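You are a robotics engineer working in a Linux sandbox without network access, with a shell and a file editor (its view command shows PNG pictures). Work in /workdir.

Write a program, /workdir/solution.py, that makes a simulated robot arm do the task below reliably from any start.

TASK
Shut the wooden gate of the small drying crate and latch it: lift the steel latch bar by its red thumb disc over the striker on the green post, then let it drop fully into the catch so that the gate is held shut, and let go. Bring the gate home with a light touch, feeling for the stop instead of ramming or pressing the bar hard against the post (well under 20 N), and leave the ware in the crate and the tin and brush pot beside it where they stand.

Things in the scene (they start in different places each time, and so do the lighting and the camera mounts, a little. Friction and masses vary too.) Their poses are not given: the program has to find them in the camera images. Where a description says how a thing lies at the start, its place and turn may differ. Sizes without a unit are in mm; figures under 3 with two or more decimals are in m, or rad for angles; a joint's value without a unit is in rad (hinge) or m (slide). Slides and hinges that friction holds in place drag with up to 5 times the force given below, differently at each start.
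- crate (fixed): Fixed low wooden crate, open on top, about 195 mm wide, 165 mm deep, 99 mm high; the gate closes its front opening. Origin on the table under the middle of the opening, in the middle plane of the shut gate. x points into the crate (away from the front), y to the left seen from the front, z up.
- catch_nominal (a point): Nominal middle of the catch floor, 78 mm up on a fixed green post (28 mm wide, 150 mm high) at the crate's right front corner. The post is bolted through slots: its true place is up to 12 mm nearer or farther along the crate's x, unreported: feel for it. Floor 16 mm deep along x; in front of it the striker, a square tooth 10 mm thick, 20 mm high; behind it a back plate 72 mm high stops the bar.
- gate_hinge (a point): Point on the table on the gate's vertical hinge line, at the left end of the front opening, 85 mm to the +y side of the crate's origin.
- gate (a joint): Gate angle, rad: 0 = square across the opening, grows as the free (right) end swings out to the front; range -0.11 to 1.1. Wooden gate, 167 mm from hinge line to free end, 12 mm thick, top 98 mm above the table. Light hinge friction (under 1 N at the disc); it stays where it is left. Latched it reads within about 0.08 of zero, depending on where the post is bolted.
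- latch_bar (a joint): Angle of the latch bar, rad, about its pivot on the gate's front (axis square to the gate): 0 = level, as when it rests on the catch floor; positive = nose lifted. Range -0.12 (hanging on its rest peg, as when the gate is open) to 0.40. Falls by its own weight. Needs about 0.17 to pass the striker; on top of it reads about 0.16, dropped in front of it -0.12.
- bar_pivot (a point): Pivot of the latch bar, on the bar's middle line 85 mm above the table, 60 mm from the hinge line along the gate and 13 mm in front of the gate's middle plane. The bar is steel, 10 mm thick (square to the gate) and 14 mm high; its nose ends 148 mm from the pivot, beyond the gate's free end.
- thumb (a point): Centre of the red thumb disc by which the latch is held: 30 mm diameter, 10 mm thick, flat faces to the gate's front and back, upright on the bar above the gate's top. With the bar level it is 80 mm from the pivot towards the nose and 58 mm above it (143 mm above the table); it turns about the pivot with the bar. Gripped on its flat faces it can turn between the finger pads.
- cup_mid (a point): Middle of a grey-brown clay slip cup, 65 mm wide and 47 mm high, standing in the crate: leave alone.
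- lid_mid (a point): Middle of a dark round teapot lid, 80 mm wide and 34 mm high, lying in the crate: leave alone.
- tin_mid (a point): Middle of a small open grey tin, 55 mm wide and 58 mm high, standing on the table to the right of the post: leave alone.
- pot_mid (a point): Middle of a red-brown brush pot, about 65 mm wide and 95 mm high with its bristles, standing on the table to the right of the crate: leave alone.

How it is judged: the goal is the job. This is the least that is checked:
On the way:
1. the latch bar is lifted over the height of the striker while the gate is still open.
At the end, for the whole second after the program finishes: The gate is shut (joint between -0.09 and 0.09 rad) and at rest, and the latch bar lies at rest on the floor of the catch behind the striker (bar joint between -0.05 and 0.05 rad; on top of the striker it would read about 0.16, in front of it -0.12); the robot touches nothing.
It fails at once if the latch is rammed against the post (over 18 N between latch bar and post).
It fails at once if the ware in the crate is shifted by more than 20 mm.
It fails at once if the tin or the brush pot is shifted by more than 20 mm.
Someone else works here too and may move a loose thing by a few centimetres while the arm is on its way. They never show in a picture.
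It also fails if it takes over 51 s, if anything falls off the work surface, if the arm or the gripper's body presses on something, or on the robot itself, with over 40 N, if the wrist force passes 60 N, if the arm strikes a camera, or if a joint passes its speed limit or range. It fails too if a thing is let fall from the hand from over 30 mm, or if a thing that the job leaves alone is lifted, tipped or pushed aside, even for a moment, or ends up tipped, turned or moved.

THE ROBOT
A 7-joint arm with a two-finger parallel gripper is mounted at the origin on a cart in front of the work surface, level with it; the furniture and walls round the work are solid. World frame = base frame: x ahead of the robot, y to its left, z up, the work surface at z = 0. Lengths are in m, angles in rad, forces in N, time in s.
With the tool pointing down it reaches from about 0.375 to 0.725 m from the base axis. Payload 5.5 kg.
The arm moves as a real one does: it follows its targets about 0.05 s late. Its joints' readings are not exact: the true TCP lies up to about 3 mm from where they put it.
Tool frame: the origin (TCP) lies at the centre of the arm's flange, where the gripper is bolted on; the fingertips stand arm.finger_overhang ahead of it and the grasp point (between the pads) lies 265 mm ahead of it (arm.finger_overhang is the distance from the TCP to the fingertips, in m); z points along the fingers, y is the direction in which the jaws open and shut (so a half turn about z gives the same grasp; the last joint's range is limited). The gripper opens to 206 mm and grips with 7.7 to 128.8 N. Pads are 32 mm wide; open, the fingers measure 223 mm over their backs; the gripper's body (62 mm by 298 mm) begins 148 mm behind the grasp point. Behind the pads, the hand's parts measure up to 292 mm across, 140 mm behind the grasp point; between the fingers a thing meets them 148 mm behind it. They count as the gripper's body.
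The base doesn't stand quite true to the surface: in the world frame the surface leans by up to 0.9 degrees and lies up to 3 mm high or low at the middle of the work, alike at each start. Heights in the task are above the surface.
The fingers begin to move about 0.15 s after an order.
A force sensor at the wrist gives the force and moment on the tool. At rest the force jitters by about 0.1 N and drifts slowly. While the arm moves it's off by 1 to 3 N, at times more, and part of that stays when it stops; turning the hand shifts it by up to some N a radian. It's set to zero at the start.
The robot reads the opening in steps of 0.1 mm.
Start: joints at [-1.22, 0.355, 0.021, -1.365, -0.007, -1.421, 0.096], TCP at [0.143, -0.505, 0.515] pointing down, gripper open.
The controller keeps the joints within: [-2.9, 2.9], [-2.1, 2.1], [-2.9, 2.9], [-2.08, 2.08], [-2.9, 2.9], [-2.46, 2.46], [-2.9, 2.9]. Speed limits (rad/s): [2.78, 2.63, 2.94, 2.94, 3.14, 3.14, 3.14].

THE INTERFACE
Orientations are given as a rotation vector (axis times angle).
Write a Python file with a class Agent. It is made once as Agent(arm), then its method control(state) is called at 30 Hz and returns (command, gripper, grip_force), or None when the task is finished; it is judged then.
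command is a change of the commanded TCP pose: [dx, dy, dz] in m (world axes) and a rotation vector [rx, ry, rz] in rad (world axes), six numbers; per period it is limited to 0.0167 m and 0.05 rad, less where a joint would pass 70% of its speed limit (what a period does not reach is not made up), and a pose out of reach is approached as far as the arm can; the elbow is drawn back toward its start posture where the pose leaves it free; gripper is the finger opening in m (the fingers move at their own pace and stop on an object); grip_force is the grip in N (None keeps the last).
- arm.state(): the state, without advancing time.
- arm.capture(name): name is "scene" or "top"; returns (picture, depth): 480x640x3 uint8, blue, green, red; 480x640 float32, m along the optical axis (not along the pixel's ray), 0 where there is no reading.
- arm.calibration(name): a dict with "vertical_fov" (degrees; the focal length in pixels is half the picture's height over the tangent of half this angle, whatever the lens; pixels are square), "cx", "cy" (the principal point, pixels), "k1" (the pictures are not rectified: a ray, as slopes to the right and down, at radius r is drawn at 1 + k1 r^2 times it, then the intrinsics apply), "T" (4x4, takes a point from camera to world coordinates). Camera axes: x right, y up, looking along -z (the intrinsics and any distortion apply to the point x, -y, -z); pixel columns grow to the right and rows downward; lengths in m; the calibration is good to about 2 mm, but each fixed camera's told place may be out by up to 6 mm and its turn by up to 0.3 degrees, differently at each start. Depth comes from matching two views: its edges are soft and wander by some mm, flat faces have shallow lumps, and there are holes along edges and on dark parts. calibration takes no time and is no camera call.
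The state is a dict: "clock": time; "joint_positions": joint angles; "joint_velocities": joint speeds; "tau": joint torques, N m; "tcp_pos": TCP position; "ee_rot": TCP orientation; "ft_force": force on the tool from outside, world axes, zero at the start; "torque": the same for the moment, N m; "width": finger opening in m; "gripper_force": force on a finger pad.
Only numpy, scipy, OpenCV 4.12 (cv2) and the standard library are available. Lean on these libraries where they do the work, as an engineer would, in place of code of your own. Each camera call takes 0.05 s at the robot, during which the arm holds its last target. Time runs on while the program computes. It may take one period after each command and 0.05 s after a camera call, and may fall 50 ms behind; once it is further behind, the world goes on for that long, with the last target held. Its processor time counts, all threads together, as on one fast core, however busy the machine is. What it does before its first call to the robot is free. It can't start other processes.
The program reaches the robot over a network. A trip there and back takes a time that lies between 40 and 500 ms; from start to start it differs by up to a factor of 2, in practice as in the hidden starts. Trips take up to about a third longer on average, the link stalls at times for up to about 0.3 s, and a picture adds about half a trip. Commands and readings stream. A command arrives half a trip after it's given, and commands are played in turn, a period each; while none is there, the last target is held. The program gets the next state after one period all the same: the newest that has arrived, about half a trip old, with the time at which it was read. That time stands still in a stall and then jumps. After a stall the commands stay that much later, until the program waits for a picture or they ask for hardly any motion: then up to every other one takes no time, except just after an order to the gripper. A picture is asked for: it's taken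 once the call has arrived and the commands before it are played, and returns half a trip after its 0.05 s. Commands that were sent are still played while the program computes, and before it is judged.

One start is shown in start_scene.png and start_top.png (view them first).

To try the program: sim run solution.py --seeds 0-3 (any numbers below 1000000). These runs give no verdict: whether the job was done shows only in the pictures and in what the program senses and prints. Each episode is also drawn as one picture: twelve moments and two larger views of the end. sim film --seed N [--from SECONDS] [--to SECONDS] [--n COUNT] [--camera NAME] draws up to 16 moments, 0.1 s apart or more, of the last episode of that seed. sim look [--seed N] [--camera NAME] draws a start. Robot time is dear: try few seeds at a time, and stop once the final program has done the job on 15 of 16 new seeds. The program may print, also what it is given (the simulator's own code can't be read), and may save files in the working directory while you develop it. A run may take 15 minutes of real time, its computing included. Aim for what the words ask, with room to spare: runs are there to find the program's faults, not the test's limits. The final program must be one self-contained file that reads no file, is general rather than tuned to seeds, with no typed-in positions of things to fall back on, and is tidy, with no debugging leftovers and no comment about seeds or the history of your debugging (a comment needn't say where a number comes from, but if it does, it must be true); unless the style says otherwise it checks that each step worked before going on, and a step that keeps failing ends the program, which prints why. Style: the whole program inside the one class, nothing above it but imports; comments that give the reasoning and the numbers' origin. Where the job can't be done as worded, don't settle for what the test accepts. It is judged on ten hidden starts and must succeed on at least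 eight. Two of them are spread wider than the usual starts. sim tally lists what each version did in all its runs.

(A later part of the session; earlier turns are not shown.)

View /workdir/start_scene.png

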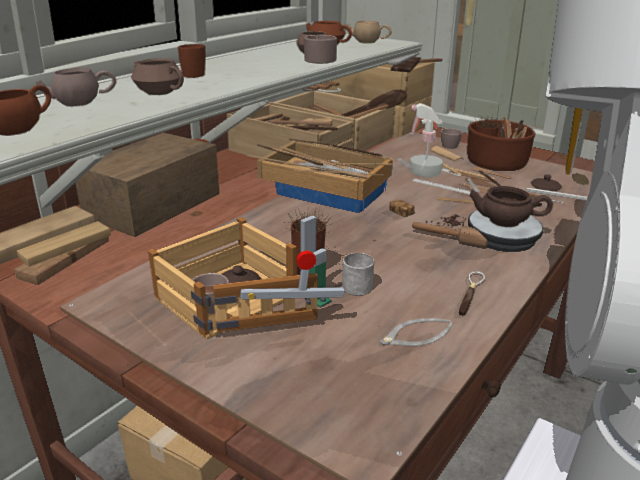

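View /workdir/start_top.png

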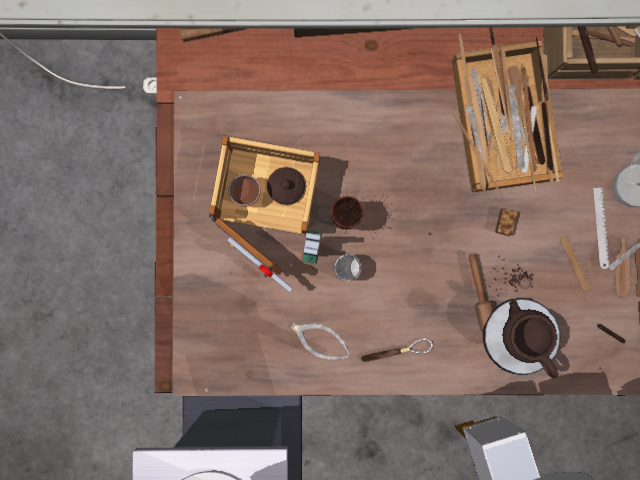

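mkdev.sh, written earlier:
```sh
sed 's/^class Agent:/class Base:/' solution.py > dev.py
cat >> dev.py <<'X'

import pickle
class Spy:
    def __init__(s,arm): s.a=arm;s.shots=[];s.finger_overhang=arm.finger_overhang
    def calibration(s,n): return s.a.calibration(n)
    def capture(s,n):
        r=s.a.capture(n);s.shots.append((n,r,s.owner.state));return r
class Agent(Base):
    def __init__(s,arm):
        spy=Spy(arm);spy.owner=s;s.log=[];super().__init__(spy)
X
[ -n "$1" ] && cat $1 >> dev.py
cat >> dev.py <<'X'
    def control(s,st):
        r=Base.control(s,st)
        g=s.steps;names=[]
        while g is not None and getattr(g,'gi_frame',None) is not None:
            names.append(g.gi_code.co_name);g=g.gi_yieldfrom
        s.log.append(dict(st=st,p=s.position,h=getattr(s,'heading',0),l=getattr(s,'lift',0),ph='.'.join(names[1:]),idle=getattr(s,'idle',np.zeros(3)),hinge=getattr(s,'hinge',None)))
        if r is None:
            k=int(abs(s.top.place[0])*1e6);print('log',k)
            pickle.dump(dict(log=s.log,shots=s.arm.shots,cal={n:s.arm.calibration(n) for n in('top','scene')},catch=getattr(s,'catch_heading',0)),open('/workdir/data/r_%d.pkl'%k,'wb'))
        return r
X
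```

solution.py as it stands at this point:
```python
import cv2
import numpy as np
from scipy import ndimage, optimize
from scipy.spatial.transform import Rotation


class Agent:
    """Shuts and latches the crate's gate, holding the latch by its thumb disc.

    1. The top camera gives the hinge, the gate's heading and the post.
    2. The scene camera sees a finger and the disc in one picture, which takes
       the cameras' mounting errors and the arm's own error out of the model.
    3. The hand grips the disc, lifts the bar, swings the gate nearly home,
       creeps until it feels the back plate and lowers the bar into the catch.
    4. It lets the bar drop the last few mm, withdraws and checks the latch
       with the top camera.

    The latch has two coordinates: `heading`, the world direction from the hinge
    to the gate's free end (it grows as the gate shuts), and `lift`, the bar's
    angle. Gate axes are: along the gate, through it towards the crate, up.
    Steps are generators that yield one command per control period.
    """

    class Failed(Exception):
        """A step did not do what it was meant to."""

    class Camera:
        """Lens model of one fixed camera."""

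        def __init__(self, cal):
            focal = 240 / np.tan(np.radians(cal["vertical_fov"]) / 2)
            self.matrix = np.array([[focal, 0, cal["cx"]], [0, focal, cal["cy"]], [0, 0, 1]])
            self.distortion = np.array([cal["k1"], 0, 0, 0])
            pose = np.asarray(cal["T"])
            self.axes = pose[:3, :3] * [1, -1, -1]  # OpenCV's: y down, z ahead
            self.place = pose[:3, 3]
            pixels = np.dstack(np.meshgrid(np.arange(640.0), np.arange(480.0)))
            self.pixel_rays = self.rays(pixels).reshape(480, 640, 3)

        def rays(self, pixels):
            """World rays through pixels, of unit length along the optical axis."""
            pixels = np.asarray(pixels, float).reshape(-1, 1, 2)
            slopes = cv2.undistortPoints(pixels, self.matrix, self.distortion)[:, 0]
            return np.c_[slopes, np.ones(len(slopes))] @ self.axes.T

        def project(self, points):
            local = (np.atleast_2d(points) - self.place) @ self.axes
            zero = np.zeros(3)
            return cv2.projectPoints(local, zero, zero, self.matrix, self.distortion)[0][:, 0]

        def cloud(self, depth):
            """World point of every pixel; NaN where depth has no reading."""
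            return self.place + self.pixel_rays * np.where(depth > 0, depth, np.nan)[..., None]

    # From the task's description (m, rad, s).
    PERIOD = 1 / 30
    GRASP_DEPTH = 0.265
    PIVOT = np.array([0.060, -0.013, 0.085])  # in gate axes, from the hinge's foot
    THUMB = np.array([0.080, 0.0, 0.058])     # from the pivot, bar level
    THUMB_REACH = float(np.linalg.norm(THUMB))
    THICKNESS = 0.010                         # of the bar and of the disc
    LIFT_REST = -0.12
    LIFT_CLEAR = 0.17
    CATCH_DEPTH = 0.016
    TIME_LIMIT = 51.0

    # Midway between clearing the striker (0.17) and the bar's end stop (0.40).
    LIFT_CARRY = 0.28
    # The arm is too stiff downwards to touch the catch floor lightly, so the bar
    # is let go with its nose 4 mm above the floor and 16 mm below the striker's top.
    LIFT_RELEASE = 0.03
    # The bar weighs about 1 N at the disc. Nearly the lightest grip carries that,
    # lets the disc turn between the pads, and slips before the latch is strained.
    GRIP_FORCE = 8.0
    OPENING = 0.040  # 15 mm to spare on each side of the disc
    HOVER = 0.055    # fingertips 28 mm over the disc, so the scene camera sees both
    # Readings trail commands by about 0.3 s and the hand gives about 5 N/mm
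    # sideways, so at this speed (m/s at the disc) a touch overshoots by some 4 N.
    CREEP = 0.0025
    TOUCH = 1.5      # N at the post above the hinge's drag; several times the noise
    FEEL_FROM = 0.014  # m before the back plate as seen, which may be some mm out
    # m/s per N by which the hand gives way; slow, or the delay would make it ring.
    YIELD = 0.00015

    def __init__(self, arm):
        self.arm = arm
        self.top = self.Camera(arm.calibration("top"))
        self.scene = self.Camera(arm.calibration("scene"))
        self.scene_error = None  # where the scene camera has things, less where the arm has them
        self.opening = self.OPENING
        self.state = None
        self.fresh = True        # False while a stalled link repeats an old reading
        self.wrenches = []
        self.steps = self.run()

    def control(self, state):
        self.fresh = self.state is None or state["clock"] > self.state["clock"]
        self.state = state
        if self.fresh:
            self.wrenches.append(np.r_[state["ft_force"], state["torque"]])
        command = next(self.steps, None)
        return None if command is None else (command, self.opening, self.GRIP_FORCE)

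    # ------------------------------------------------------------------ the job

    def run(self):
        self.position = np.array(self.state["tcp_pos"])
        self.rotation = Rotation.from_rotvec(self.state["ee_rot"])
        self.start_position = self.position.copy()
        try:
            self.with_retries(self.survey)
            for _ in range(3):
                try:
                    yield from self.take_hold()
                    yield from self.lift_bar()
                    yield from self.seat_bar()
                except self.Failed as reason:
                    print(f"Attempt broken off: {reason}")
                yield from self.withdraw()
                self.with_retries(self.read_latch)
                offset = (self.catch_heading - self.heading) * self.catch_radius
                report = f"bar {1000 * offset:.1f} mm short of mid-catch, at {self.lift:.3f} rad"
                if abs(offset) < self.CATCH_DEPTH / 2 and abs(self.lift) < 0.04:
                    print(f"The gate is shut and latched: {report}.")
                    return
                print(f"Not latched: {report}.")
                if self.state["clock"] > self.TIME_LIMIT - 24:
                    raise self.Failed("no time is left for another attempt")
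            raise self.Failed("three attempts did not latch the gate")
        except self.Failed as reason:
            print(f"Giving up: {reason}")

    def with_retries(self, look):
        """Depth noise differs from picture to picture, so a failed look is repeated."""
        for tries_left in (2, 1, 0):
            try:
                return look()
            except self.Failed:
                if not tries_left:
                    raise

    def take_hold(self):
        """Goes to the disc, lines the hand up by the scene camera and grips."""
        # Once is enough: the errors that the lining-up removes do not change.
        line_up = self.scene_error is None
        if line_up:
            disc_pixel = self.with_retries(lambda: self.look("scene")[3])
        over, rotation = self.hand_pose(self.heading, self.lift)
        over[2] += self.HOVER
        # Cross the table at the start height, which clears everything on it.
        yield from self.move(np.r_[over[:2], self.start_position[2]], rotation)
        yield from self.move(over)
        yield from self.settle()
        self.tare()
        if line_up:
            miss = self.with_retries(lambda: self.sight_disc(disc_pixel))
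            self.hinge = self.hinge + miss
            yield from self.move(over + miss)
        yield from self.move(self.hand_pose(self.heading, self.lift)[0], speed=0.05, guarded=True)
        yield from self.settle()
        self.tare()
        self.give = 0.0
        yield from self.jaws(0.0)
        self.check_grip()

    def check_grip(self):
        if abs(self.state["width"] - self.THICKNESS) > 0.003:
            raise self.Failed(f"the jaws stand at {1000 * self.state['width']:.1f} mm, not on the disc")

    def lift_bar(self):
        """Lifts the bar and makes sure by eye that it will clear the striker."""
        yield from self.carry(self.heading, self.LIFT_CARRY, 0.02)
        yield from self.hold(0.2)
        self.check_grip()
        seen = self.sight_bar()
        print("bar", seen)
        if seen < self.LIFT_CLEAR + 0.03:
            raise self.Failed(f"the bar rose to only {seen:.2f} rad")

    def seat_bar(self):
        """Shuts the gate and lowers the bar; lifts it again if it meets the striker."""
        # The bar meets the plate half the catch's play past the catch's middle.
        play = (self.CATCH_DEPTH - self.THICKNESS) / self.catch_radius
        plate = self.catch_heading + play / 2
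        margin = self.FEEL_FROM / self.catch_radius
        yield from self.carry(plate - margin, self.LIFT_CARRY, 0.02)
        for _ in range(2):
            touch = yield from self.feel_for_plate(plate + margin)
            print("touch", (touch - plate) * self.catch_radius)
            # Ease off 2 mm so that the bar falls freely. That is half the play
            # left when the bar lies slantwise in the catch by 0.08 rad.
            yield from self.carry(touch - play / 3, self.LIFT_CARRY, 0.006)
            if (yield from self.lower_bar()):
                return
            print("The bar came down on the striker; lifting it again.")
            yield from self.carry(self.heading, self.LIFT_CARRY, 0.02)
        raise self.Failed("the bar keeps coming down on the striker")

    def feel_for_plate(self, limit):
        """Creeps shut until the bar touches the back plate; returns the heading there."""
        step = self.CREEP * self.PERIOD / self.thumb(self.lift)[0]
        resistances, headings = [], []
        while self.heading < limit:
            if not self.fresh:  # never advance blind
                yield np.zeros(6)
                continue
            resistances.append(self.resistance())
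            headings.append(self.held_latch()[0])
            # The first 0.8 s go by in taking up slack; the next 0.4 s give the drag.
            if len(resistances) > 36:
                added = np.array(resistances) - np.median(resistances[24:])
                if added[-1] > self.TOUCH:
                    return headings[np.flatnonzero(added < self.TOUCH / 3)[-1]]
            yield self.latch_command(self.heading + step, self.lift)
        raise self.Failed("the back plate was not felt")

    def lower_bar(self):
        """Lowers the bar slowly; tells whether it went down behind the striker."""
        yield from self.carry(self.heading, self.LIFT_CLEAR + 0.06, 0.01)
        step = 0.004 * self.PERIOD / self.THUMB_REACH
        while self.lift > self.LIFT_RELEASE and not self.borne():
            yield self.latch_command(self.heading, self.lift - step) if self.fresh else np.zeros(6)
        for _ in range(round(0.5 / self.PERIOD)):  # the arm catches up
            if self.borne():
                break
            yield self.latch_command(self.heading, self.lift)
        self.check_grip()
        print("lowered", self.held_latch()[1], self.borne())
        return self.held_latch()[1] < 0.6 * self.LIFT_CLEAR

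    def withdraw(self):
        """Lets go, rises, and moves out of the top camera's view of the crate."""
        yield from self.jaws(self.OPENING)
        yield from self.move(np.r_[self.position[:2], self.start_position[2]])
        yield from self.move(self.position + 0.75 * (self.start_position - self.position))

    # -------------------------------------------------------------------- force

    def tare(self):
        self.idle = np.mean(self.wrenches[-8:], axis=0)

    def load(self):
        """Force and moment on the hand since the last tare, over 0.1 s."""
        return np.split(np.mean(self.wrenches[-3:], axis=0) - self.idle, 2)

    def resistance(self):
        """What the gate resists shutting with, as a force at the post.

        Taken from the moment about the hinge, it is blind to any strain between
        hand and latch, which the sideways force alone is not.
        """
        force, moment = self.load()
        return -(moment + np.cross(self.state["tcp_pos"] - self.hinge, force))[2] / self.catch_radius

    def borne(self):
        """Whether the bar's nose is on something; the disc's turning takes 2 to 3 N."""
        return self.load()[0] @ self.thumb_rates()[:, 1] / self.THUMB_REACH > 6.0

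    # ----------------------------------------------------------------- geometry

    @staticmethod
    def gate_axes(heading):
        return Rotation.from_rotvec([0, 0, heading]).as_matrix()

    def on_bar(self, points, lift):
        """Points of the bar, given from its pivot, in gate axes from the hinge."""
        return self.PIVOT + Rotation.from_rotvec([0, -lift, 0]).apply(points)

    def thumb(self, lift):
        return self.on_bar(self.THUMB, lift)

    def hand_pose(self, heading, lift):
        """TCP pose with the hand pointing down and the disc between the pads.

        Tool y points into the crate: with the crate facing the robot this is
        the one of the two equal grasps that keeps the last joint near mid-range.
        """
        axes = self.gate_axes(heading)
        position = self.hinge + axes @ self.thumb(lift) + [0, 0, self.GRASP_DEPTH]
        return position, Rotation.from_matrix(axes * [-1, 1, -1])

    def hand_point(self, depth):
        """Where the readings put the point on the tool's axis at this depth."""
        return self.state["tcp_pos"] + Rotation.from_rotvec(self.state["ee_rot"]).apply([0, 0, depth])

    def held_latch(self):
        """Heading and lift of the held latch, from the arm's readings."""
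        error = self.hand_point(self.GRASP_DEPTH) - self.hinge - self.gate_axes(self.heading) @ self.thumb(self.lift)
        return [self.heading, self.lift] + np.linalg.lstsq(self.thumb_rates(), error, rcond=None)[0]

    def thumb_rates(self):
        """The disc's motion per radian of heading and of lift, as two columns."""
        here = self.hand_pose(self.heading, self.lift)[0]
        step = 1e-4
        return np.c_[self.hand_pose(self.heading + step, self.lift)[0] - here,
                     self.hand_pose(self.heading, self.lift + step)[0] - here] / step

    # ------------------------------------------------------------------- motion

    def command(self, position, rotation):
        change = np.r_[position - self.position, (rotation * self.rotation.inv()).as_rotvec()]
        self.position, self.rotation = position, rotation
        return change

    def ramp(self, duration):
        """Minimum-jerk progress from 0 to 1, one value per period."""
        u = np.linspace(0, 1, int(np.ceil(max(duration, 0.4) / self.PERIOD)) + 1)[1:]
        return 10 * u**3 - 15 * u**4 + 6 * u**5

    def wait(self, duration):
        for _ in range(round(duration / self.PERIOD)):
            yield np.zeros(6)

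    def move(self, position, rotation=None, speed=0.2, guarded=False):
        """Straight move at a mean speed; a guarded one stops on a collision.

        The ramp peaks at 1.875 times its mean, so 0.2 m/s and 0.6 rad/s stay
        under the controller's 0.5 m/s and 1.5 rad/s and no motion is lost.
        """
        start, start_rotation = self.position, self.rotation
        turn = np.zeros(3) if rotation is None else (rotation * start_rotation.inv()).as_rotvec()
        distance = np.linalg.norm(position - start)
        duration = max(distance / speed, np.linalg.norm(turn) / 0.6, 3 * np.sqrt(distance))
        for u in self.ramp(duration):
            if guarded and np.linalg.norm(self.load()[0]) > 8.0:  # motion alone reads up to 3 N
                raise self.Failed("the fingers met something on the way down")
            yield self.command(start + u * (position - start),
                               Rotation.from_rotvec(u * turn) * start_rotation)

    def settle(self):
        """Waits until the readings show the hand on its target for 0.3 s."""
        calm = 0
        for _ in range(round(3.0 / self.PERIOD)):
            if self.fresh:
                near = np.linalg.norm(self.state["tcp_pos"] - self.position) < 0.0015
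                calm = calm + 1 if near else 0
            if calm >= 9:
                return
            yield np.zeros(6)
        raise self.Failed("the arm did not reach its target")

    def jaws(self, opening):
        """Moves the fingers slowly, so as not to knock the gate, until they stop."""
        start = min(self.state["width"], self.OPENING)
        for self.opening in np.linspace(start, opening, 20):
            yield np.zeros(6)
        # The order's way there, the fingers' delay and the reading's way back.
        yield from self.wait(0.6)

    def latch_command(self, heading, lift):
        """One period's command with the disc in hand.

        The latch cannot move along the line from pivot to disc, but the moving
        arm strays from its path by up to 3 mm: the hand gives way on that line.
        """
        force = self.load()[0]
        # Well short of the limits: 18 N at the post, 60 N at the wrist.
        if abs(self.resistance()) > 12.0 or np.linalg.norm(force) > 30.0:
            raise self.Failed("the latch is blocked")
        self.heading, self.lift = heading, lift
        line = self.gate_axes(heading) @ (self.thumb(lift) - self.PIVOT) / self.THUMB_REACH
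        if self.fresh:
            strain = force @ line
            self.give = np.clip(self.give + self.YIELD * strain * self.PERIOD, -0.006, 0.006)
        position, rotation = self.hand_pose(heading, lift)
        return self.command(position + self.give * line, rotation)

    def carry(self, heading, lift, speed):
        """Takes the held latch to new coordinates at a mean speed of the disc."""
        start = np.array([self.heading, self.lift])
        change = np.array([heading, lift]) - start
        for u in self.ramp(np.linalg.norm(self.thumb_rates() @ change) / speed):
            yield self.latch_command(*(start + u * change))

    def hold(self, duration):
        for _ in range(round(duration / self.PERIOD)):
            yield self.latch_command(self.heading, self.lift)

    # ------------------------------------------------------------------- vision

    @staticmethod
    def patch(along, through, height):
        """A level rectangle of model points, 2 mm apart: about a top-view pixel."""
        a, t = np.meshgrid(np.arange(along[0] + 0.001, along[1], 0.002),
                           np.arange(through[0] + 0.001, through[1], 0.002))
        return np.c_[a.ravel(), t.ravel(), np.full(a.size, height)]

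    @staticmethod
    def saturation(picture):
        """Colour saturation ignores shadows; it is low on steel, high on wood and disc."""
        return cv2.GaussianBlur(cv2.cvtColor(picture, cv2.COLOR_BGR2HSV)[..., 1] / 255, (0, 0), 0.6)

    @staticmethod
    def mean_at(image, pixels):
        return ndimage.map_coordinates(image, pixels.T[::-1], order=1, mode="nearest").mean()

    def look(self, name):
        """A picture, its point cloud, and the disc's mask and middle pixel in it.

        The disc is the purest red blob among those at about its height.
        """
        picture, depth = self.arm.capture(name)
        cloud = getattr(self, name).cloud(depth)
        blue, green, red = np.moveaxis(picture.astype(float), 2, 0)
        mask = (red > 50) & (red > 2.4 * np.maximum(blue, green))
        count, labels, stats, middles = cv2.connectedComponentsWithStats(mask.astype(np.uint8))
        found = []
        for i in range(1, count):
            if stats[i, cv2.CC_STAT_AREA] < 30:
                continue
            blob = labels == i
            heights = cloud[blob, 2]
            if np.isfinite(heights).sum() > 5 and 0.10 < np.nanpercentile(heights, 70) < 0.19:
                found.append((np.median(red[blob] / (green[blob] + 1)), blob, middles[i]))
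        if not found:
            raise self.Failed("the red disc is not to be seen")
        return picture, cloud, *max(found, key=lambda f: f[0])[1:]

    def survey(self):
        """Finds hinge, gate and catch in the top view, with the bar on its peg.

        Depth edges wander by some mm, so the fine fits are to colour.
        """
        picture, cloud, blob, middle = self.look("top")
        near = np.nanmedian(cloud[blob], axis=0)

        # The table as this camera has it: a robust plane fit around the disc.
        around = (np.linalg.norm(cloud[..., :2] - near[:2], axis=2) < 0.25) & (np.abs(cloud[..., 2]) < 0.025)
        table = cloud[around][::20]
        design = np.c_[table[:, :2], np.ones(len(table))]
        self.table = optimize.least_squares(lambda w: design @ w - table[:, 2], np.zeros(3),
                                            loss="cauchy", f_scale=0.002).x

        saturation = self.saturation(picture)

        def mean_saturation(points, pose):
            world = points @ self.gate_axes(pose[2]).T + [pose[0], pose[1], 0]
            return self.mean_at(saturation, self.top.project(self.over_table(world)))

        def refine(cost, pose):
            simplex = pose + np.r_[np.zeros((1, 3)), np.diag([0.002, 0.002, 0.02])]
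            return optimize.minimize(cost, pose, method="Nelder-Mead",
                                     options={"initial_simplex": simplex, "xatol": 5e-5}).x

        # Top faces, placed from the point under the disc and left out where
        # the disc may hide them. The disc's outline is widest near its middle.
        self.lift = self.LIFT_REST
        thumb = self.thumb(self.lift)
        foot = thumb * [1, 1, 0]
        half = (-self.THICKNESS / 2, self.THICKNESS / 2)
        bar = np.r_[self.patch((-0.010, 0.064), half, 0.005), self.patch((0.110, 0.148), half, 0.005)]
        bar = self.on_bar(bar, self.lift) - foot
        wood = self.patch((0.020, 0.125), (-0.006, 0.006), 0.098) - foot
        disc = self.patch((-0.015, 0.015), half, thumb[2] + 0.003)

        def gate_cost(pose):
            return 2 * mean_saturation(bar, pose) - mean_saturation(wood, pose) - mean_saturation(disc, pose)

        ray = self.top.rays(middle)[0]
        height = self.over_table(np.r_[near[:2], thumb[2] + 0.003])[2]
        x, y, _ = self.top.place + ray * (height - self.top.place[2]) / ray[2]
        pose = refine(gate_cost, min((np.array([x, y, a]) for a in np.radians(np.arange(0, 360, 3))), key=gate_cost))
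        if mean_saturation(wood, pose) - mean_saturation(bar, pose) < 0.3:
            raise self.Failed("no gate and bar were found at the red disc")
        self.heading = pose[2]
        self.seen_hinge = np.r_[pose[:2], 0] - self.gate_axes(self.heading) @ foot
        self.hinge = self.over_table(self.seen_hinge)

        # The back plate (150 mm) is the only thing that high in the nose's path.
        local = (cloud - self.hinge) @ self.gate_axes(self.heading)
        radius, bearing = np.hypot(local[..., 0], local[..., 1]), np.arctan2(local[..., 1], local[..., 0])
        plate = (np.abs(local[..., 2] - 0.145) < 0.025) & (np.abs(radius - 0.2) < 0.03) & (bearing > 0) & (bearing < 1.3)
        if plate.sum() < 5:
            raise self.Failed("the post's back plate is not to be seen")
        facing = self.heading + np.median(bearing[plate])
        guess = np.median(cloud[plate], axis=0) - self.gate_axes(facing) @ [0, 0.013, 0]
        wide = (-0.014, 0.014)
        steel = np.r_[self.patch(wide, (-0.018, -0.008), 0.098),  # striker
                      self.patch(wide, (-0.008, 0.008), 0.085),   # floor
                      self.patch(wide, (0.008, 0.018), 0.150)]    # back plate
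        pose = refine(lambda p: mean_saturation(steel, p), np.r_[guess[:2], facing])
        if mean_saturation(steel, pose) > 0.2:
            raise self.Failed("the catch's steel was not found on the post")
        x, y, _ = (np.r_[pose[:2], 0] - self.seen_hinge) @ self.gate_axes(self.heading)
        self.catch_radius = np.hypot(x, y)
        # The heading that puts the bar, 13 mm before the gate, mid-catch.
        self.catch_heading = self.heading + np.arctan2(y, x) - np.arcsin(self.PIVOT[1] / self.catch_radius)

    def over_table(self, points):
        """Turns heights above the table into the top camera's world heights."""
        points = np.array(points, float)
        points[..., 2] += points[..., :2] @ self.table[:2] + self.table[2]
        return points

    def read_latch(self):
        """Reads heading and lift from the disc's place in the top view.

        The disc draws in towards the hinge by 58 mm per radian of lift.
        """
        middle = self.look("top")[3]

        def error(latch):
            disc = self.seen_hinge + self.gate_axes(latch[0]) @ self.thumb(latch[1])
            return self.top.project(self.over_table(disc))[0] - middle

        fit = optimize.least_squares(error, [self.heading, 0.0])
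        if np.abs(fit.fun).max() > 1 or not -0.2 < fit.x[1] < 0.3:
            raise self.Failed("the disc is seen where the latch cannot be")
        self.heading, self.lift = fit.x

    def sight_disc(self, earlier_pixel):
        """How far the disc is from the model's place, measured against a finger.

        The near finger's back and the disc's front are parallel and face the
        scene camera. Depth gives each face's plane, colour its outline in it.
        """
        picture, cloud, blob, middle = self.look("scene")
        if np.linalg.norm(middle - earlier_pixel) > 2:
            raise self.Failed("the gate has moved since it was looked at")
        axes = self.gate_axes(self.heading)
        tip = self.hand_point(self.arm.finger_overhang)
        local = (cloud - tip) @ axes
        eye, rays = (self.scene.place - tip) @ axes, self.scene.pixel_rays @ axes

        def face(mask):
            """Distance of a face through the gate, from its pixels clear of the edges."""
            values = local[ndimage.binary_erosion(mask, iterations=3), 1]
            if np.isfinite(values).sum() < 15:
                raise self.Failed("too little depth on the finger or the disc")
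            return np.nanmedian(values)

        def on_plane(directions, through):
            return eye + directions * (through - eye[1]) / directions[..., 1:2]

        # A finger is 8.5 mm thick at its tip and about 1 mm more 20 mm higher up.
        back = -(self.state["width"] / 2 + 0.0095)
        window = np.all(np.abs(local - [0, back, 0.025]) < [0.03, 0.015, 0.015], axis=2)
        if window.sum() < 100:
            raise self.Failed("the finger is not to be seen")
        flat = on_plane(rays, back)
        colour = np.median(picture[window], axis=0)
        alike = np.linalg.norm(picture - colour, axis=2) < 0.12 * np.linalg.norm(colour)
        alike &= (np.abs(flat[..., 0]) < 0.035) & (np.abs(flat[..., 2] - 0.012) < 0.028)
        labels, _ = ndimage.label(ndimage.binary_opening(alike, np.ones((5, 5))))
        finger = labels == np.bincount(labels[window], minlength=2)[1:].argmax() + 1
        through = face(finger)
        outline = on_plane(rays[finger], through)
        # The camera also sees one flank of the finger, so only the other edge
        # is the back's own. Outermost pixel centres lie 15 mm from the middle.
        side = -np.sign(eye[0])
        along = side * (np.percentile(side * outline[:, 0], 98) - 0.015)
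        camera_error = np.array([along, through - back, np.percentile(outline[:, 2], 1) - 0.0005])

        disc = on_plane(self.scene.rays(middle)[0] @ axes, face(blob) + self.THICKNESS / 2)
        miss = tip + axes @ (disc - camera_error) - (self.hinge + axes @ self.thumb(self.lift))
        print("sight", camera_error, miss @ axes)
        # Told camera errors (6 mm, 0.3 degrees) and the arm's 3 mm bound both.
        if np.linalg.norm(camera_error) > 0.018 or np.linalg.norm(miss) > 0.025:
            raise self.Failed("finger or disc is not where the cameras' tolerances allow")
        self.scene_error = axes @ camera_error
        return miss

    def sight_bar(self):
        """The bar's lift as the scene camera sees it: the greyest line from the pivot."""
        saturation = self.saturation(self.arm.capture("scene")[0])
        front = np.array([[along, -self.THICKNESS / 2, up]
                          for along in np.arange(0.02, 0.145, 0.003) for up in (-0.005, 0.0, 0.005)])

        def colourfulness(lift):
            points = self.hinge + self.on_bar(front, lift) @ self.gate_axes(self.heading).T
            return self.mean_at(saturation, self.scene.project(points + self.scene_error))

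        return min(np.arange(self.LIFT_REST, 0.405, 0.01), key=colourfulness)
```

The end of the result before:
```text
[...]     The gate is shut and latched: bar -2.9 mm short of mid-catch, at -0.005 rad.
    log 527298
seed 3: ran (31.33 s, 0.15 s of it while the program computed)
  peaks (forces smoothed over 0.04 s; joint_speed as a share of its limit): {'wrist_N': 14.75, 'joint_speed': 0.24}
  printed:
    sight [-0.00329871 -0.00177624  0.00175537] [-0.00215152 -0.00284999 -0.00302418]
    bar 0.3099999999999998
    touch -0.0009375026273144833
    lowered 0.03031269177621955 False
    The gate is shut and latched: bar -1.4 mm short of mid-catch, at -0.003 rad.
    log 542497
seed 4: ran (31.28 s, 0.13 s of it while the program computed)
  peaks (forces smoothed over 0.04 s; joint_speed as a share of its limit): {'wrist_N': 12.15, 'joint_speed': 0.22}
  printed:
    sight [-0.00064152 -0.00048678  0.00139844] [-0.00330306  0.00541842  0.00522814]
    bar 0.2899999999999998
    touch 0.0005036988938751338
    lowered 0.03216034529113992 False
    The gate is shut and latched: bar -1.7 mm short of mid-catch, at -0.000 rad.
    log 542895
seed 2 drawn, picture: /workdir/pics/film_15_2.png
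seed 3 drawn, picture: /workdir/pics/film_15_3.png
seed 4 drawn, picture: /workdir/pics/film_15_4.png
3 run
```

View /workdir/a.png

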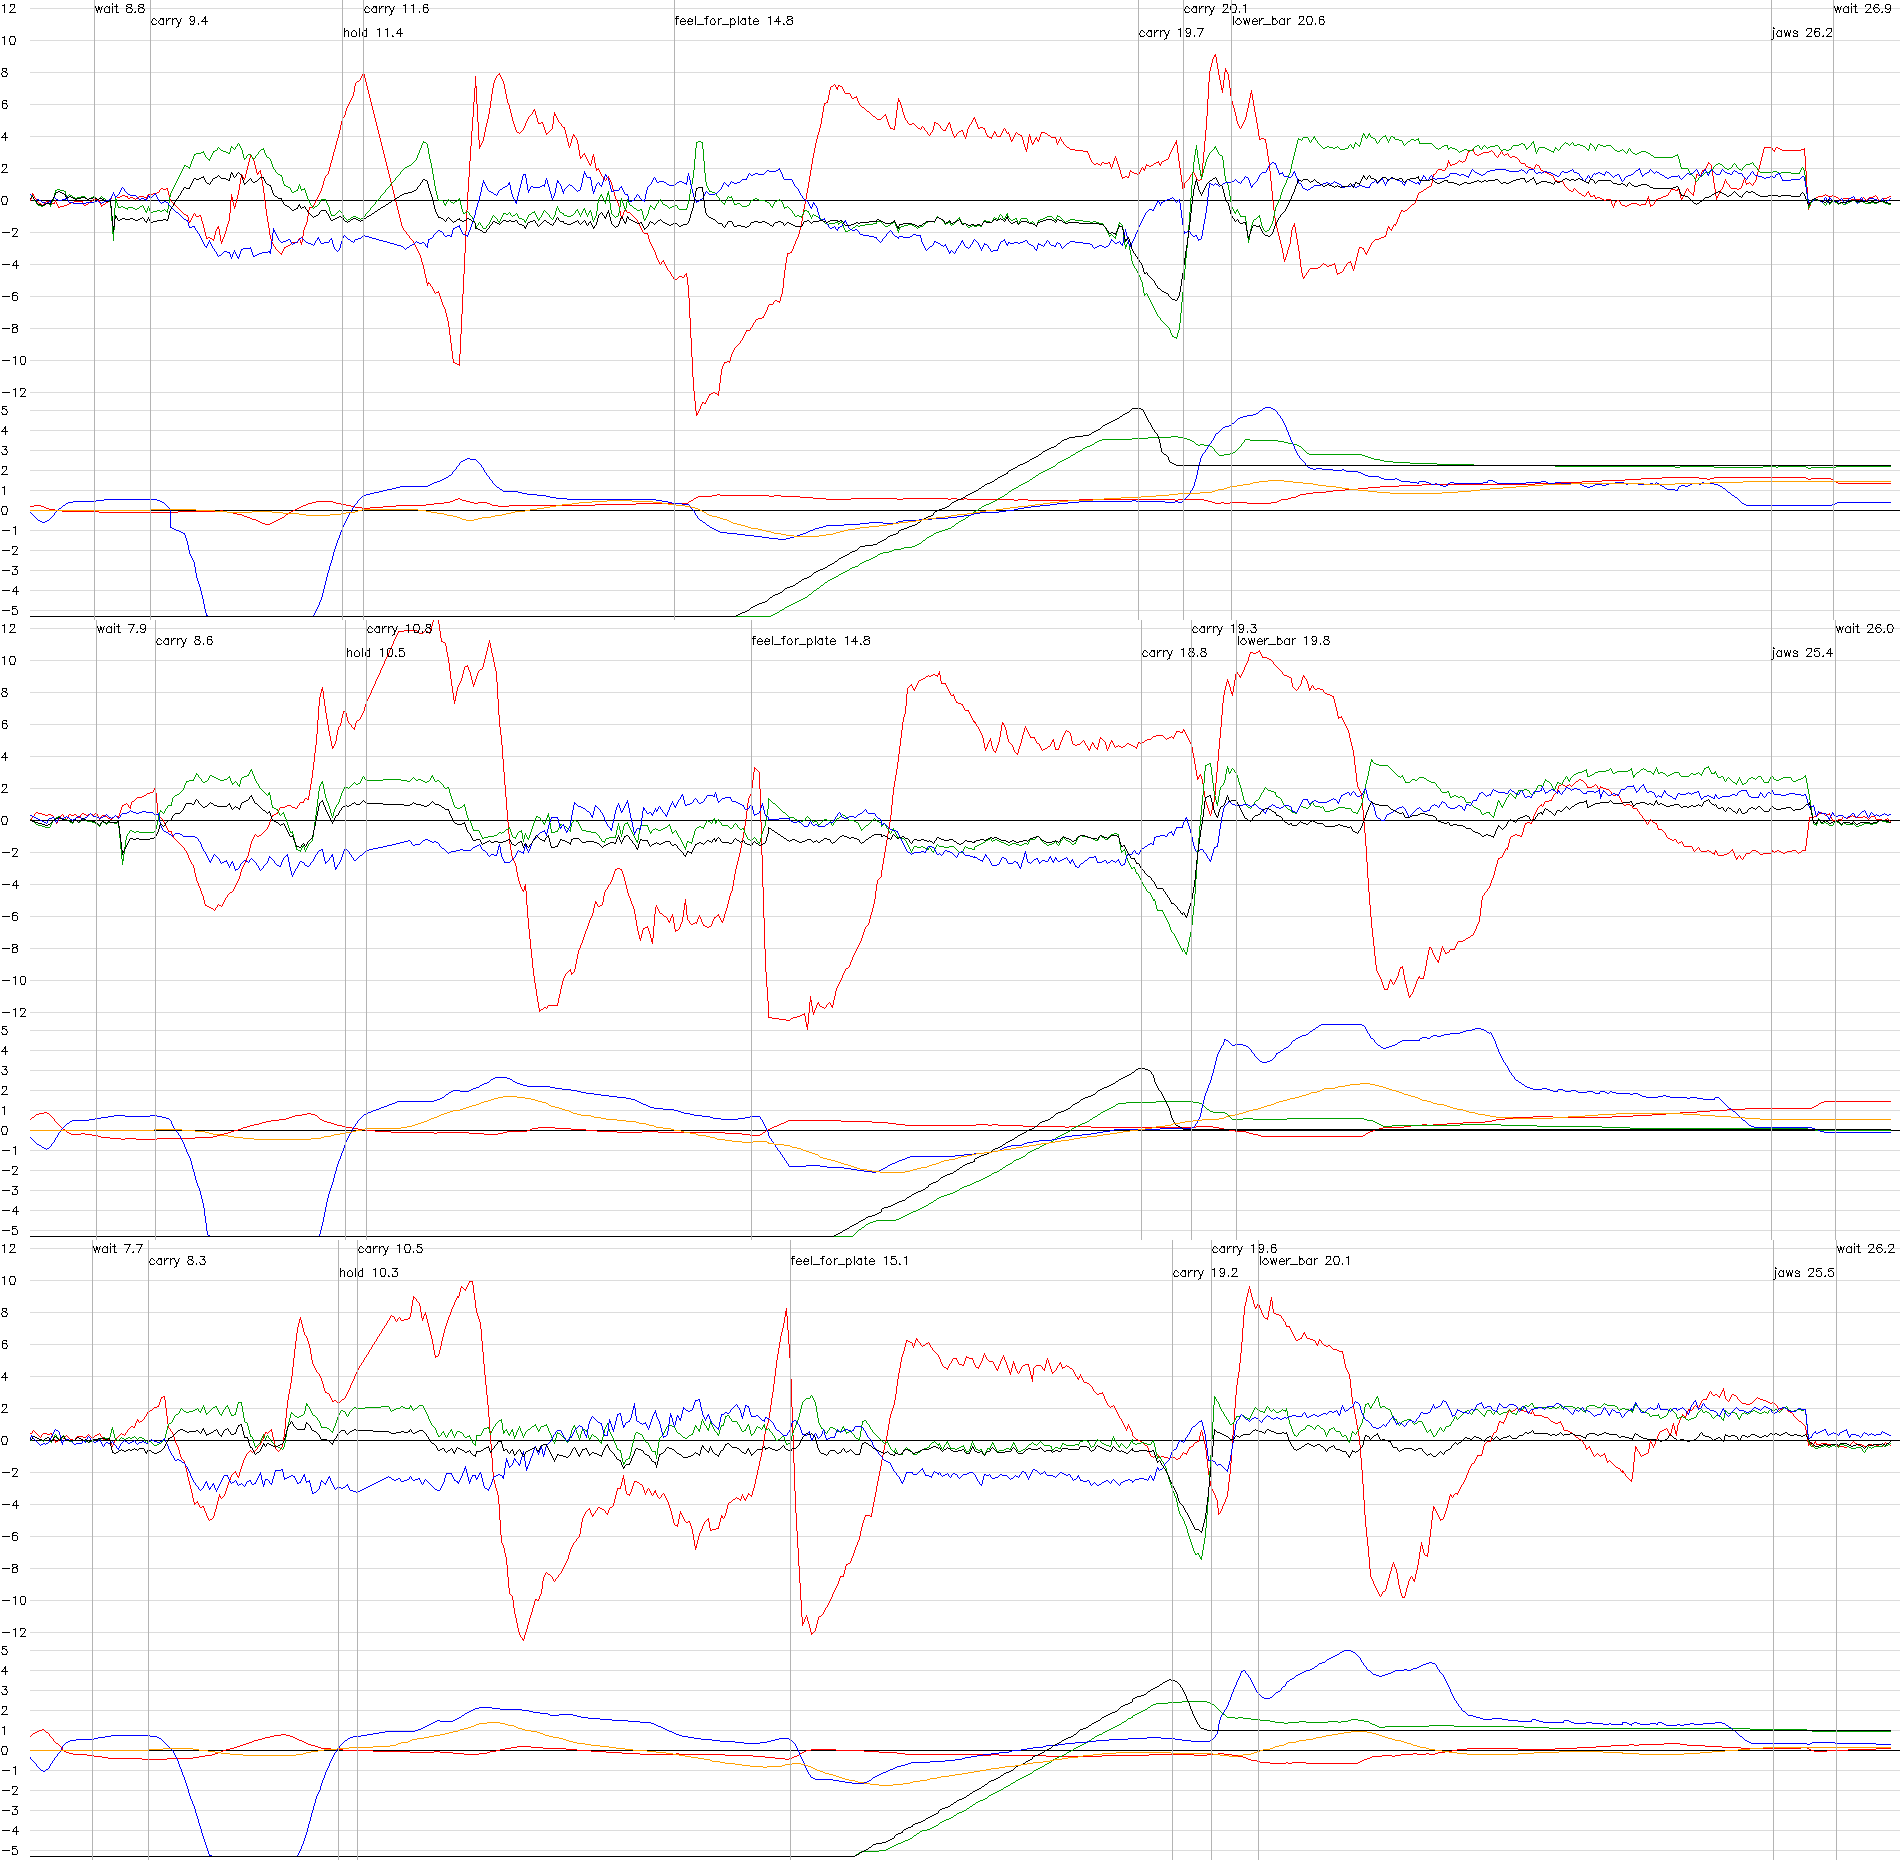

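```bash
cd /workdir; cat > v4.py <<'E'
import pickle,glob,cv2,numpy as np
from solution import Agent
T=[]
class Arm:
    def calibration(s,n): return s.c[n]
    def capture(s,n): return s.r
def add(c,r):
    a=Arm();a.c=c;a.r=r;A=Agent(a);im,cl,blob,m=A.look('scene');x,y=m.astype(int)
    f=im.astype(float);q=f[...,2]/(np.maximum(f[...,0],f[...,1])+1);print(blob.sum(),np.percentile(q[blob],[5,50]).round(1),np.median(im[blob],0))
    s=np.s_[y-45:y+25,x-30:x+30]
    T.append(cv2.resize(np.vstack([im[s],cv2.applyColorMap((q[s]*50).clip(0,255).astype(np.uint8),cv2.COLORMAP_JET),np.dstack([blob[s]*np.uint8(255)]*3)]),None,fx=3,fy=3,interpolation=0))
for f in sorted(glob.glob('data/p*.pkl')):
    d=pickle.load(open(f,'rb'));add({n:d[n+'_cal'] for n in('top','scene')},d['scene'][0])
for f in sorted(glob.glob('data/r_*.pkl')):
    d=pickle.load(open(f,'rb'));sh=[s for s in d['shots'] if s[0]=='scene'];add(d['cal'],sh[min(1,len(sh)-1)][1])
cv2.imwrite('a.png',np.hstack(T))
E
python3 v4.py
```

View /workdir/a.png

```text
301 [3.  3.5] [ 34.  40. 142.]
266 [3.  7.7] [ 14.   17.5 138. ]
323 [4.  6.4] [ 14.  17. 106.]
347 [3.2 6.6] [ 15.  23. 147.]
295 [3.3 4. ] [ 24.  32. 126.]
293 [3.2 7.6] [ 12.  14. 103.]
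264 [3.2 7.6] [ 14.  19. 143.]
328 [3.6 6.5] [ 14.  21. 147.]
290 [2.7 3.3] [ 30.  37. 126.]
320 [3.6 5.8] [ 14.  17. 103.]
286 [3.5 4.2] [ 22.   29.  123.5]
```

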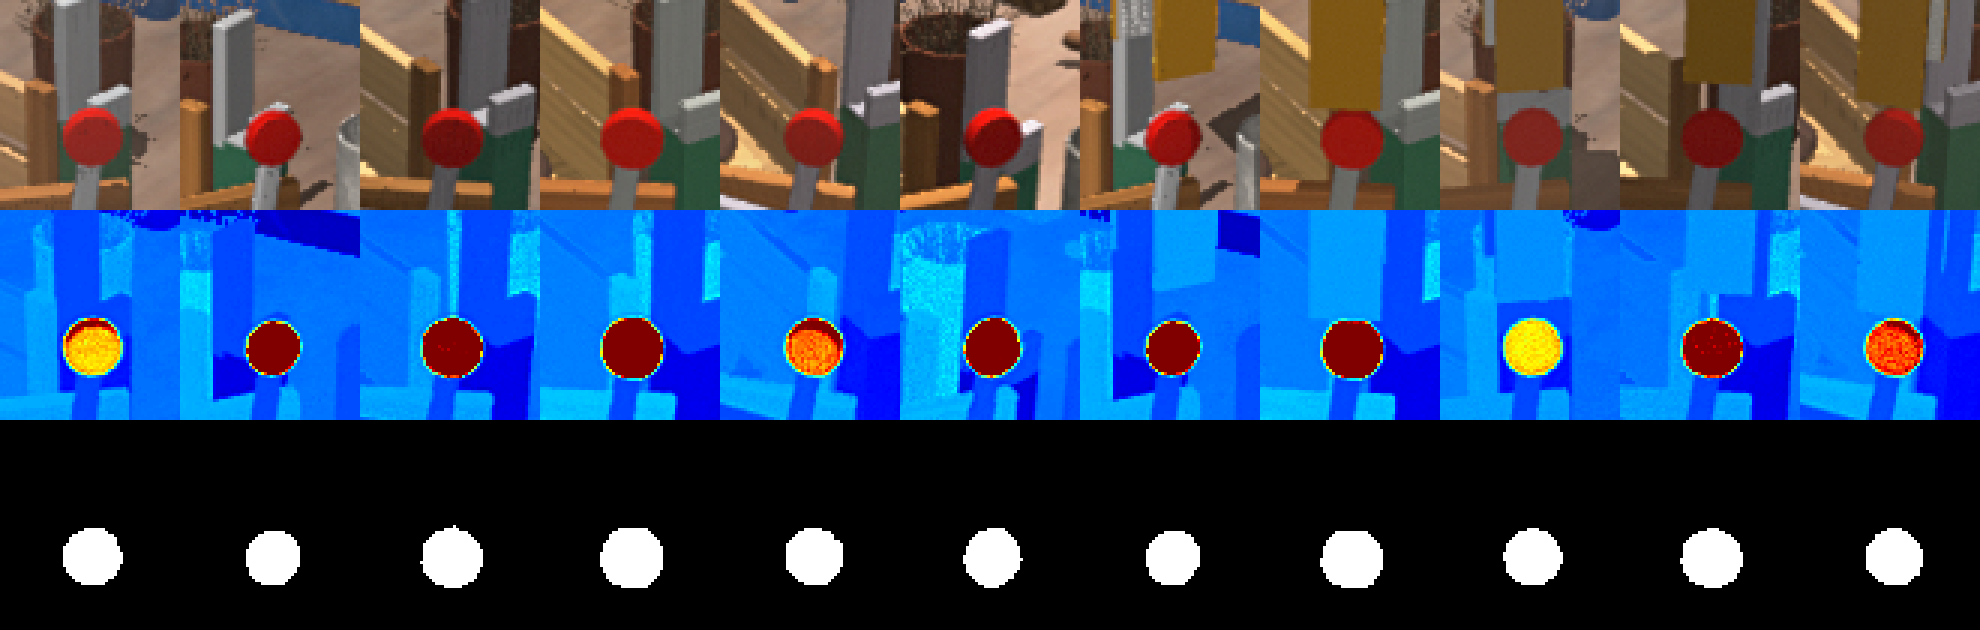

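```bash
cd /workdir; cat > ed.py <<'E'
s=open('solution.py').read()
def rep(a,b):
    global s
    assert s.count(a)==1,a
    s=s.replace(a,b)
def between(a,b,new):
    global s
    i=s.index(a);j=s.index(b,i);s=s[:i]+new+s[j:]
rep("HOVER = 0.055    # fingertips 28 mm","HOVER = 0.072    # fingertips 45 mm")
rep('''        mask = (red > 50) & (red > 2.4 * np.maximum(blue, green))
''','''        # Glare adds to all three channels, which spoils their ratio but not this
        # measure of hue: it is near 1 for the disc, 0.8 or less for clay and wood.
        redness = (red - green) / np.maximum(red - blue, 1)
        mask = (red > 50) & (red > 2.4 * np.maximum(blue, green))
        mask |= (red - green > 60) & (redness > 0.87)
''')
rep("found.append((np.median(red[blob] / (green[blob] + 1)), blob, middles[i]))","found.append((np.median(redness[blob]), blob, middles[i]))")
rep("        return picture, cloud, *max","        print('cands', [(round(f[0],2), f[1].sum()) for f in found])\n        return picture, cloud, *max")
between("        # A finger is 8.5","        disc = on_plane",'''        def finger_edges(mask, through):
            """The finger's middle along the gate and its tip's height, from its outline.

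            The camera also sees one flank of the finger, so only the other edge
            is the back's own. The outermost pixel centres lie 15 mm from the middle.
            """
            if mask.sum() < 100:
                raise self.Failed("the finger's outline is not to be seen")
            outline = on_plane(rays[mask], through)
            side = -np.sign(eye[0])
            return np.array([side * (np.percentile(side * outline[:, 0], 98) - 0.015),
                             np.percentile(outline[:, 2], 1) - 0.0005])

        # A finger is 8.5 mm thick at its tip and about 1 mm more 20 mm higher up.
        back = -(self.state["width"] / 2 + 0.0095)
        by_depth = np.all(np.abs(local - [0, back, 0.012]) < [0.035, 0.018, 0.028], axis=2)
        through = face(by_depth)
        colour = np.median(picture[by_depth], axis=0)
        alike = np.linalg.norm(picture - colour, axis=2) < 0.12 * np.linalg.norm(colour)
        alike &= ndimage.binary_dilation(by_depth, iterations=5)
        by_colour = ndimage.binary_opening(alike, np.ones((5, 5)))
        # Colour edges are sharp, but a shadow's edge could pass for one, so
        # they may correct the soft depth edges by no more than those wander.
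        rough = finger_edges(by_depth, through)
        along, up = np.clip(finger_edges(by_colour, through), rough - 0.005, rough + 0.005)
        print("rough", rough - [along, up])
        camera_error = np.array([along, through - back, up])

''')
open('solution.py','w').write(s)
E
python3 ed.py; cat > off2.py <<'E'
import pickle,glob,numpy as np
from solution import Agent
np.set_printoptions(precision=4,suppress=True)
class Arm:
    finger_overhang=.2769
    def calibration(s,n): return s.d['cal'][n]
    def capture(s,n): return s.r
for f in sorted(glob.glob('data/r_*.pkl')):
    a=Arm();a.d=pickle.load(open(f,'rb'));A=Agent(a);sh=a.d['shots'];a.r=sh[0][1];print(f);A.survey()
    sc=[s for s in sh if s[0]=='scene'];s=sc[min(1,len(sc)-1)];a.r=s[1];A.state=s[2];A.sight_disc(A.look('scene')[3])
E
python3 off2.py
cat > inj1.py <<'E'
    n=0
    def feel_for_plate(s,limit):
        s.n+=1
        if s.n==1:
            yield from s.carry(s.heading+.006/.198,s.lift,.005)
            return s.heading
        return (yield from Base.feel_for_plate(s,limit))
E
cat > inj2.py <<'E'
    n=0
    def feel_for_plate(s,limit):
        s.n+=1
        if s.n==1:
            yield from s.carry(s.heading+.004/.198,.2,.02)
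            raise s.Failed('injected')
        return (yield from Base.feel_for_plate(s,limit))
E
sh mkdev.sh inj1.py; sim run dev.py --seeds 5 | tee out.txt; sh mkdev.sh inj2.py; sim run dev.py --seeds 6 | tee -a out.txt; python3 pl.py $(awk '/ log /{print $2}' out.txt)
```

View /workdir/a.png

```text
data/r_527298.pkl
cands [(np.float64(0.97), np.int64(84))]
cands [(np.float64(0.97), np.int64(271))]
cands [(np.float64(0.97), np.int64(271))]
rough [-0.0008  0.002 ]
sight [-0.0056 -0.004  -0.0052] [ 0.0068 -0.0027 -0.0076]
data/r_540739.pkl
cands [(np.float64(0.96), np.int64(99))]
cands [(np.float64(0.94), np.int64(330))]
cands [(np.float64(0.94), np.int64(330))]
rough [ 0.0026 -0.0004]
sight [-0.003   0.0007 -0.004 ] [0.0013 0.0094 0.0036]
data/r_541008.pkl
cands [(np.float64(0.98), np.int64(88))]
cands [(np.float64(0.93), np.int64(293))]
cands [(np.float64(0.93), np.int64(293))]
rough [-0.0028  0.0005]
sight [ 0.0033 -0.0023  0.0002] [ 0.0058 -0.0018  0.0018]
data/r_542497.pkl
cands [(np.float64(0.98), np.int64(87))]
cands [(np.float64(0.97), np.int64(320))]
cands [(np.float64(0.97), np.int64(320))]
rough [0.0019 0.0003]
sight [-0.0032 -0.0018  0.0019] [-0.0023 -0.0028 -0.0032]
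data/r_542895.pkl
cands [(np.float64(0.98), np.int64(87))]
cands [(np.float64(0.93), np.int64(288))]
cands [(np.float64(0.93), np.int64(288))]
rough [0.0007 0.0012]
sight [-0.0005 -0.0006  0.0016] [-0.0034  0.0056  0.0048]
seed 5: ran (34.67 s, 0.12 s of it while the program computed)
  peaks (forces smoothed over 0.04 s; joint_speed as a share of its limit): {'wrist_N': 18.03, 'joint_speed': 0.24}
  printed:
    cands [(np.float64(0.97), np.int64(86))]
    cands [(np.float64(0.97), np.int64(295))]
    cands [(np.float64(0.97), np.int64(294))]
    rough [-0.00186151  0.00217876]
    sight [-0.00643418  0.00501082  0.00330776] [3.38086998e-03 1.62150252e-05 3.31064536e-03]
    bar 0.2899999999999998
    touch -0.007963530755558678
    lowered 0.15917653044580896 True
    The bar came down on the striker; lifting it again.
    touch 0.003376174554606146
    lowered 0.05587935745238641 False
    cands [(np.float64(0.97), np.int64(87))]
    The gate is shut and latched: bar -2.7 mm short of mid-catch, at -0.022 rad.
    log 517613
seed 5 drawn, picture: /workdir/pics/film_16_5.png
1 run
seed 6: ran (44.73 s, 0.19 s of it while the program computed)
  peaks (forces smoothed over 0.04 s; joint_speed as a share of its limit): {'wrist_N': 17.08, 'joint_speed': 0.23}
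  printed:
    cands [(np.float64(0.97), np.int64(83))]
    cands [(np.float64(0.95), np.int64(288))]
    cands [(np.float64(0.95), np.int64(284))]
    rough [-0.0041271   0.00220334]
    sight [-0.00610309  0.00222127  0.0026475 ] [ 0.0003841  -0.00071956 -0.00379376]
    bar 0.3299999999999998
    Attempt broken off: injected
    cands [(np.float64(0.94), np.int64(87))]
    Not latched: bar 6.9 mm short of mid-catch, at 0.166 rad.
    bar 0.34999999999999976
    touch -0.0004588252391957138
    lowered 0.041921765512074924 False
    cands [(np.float64(0.95), np.int64(85))]
    The gate is shut and latched: bar -2.3 mm short of mid-catch, at 0.008 rad.
    log 525401
seed 6 drawn, picture: /workdir/pics/film_17_6.png
1 run
```

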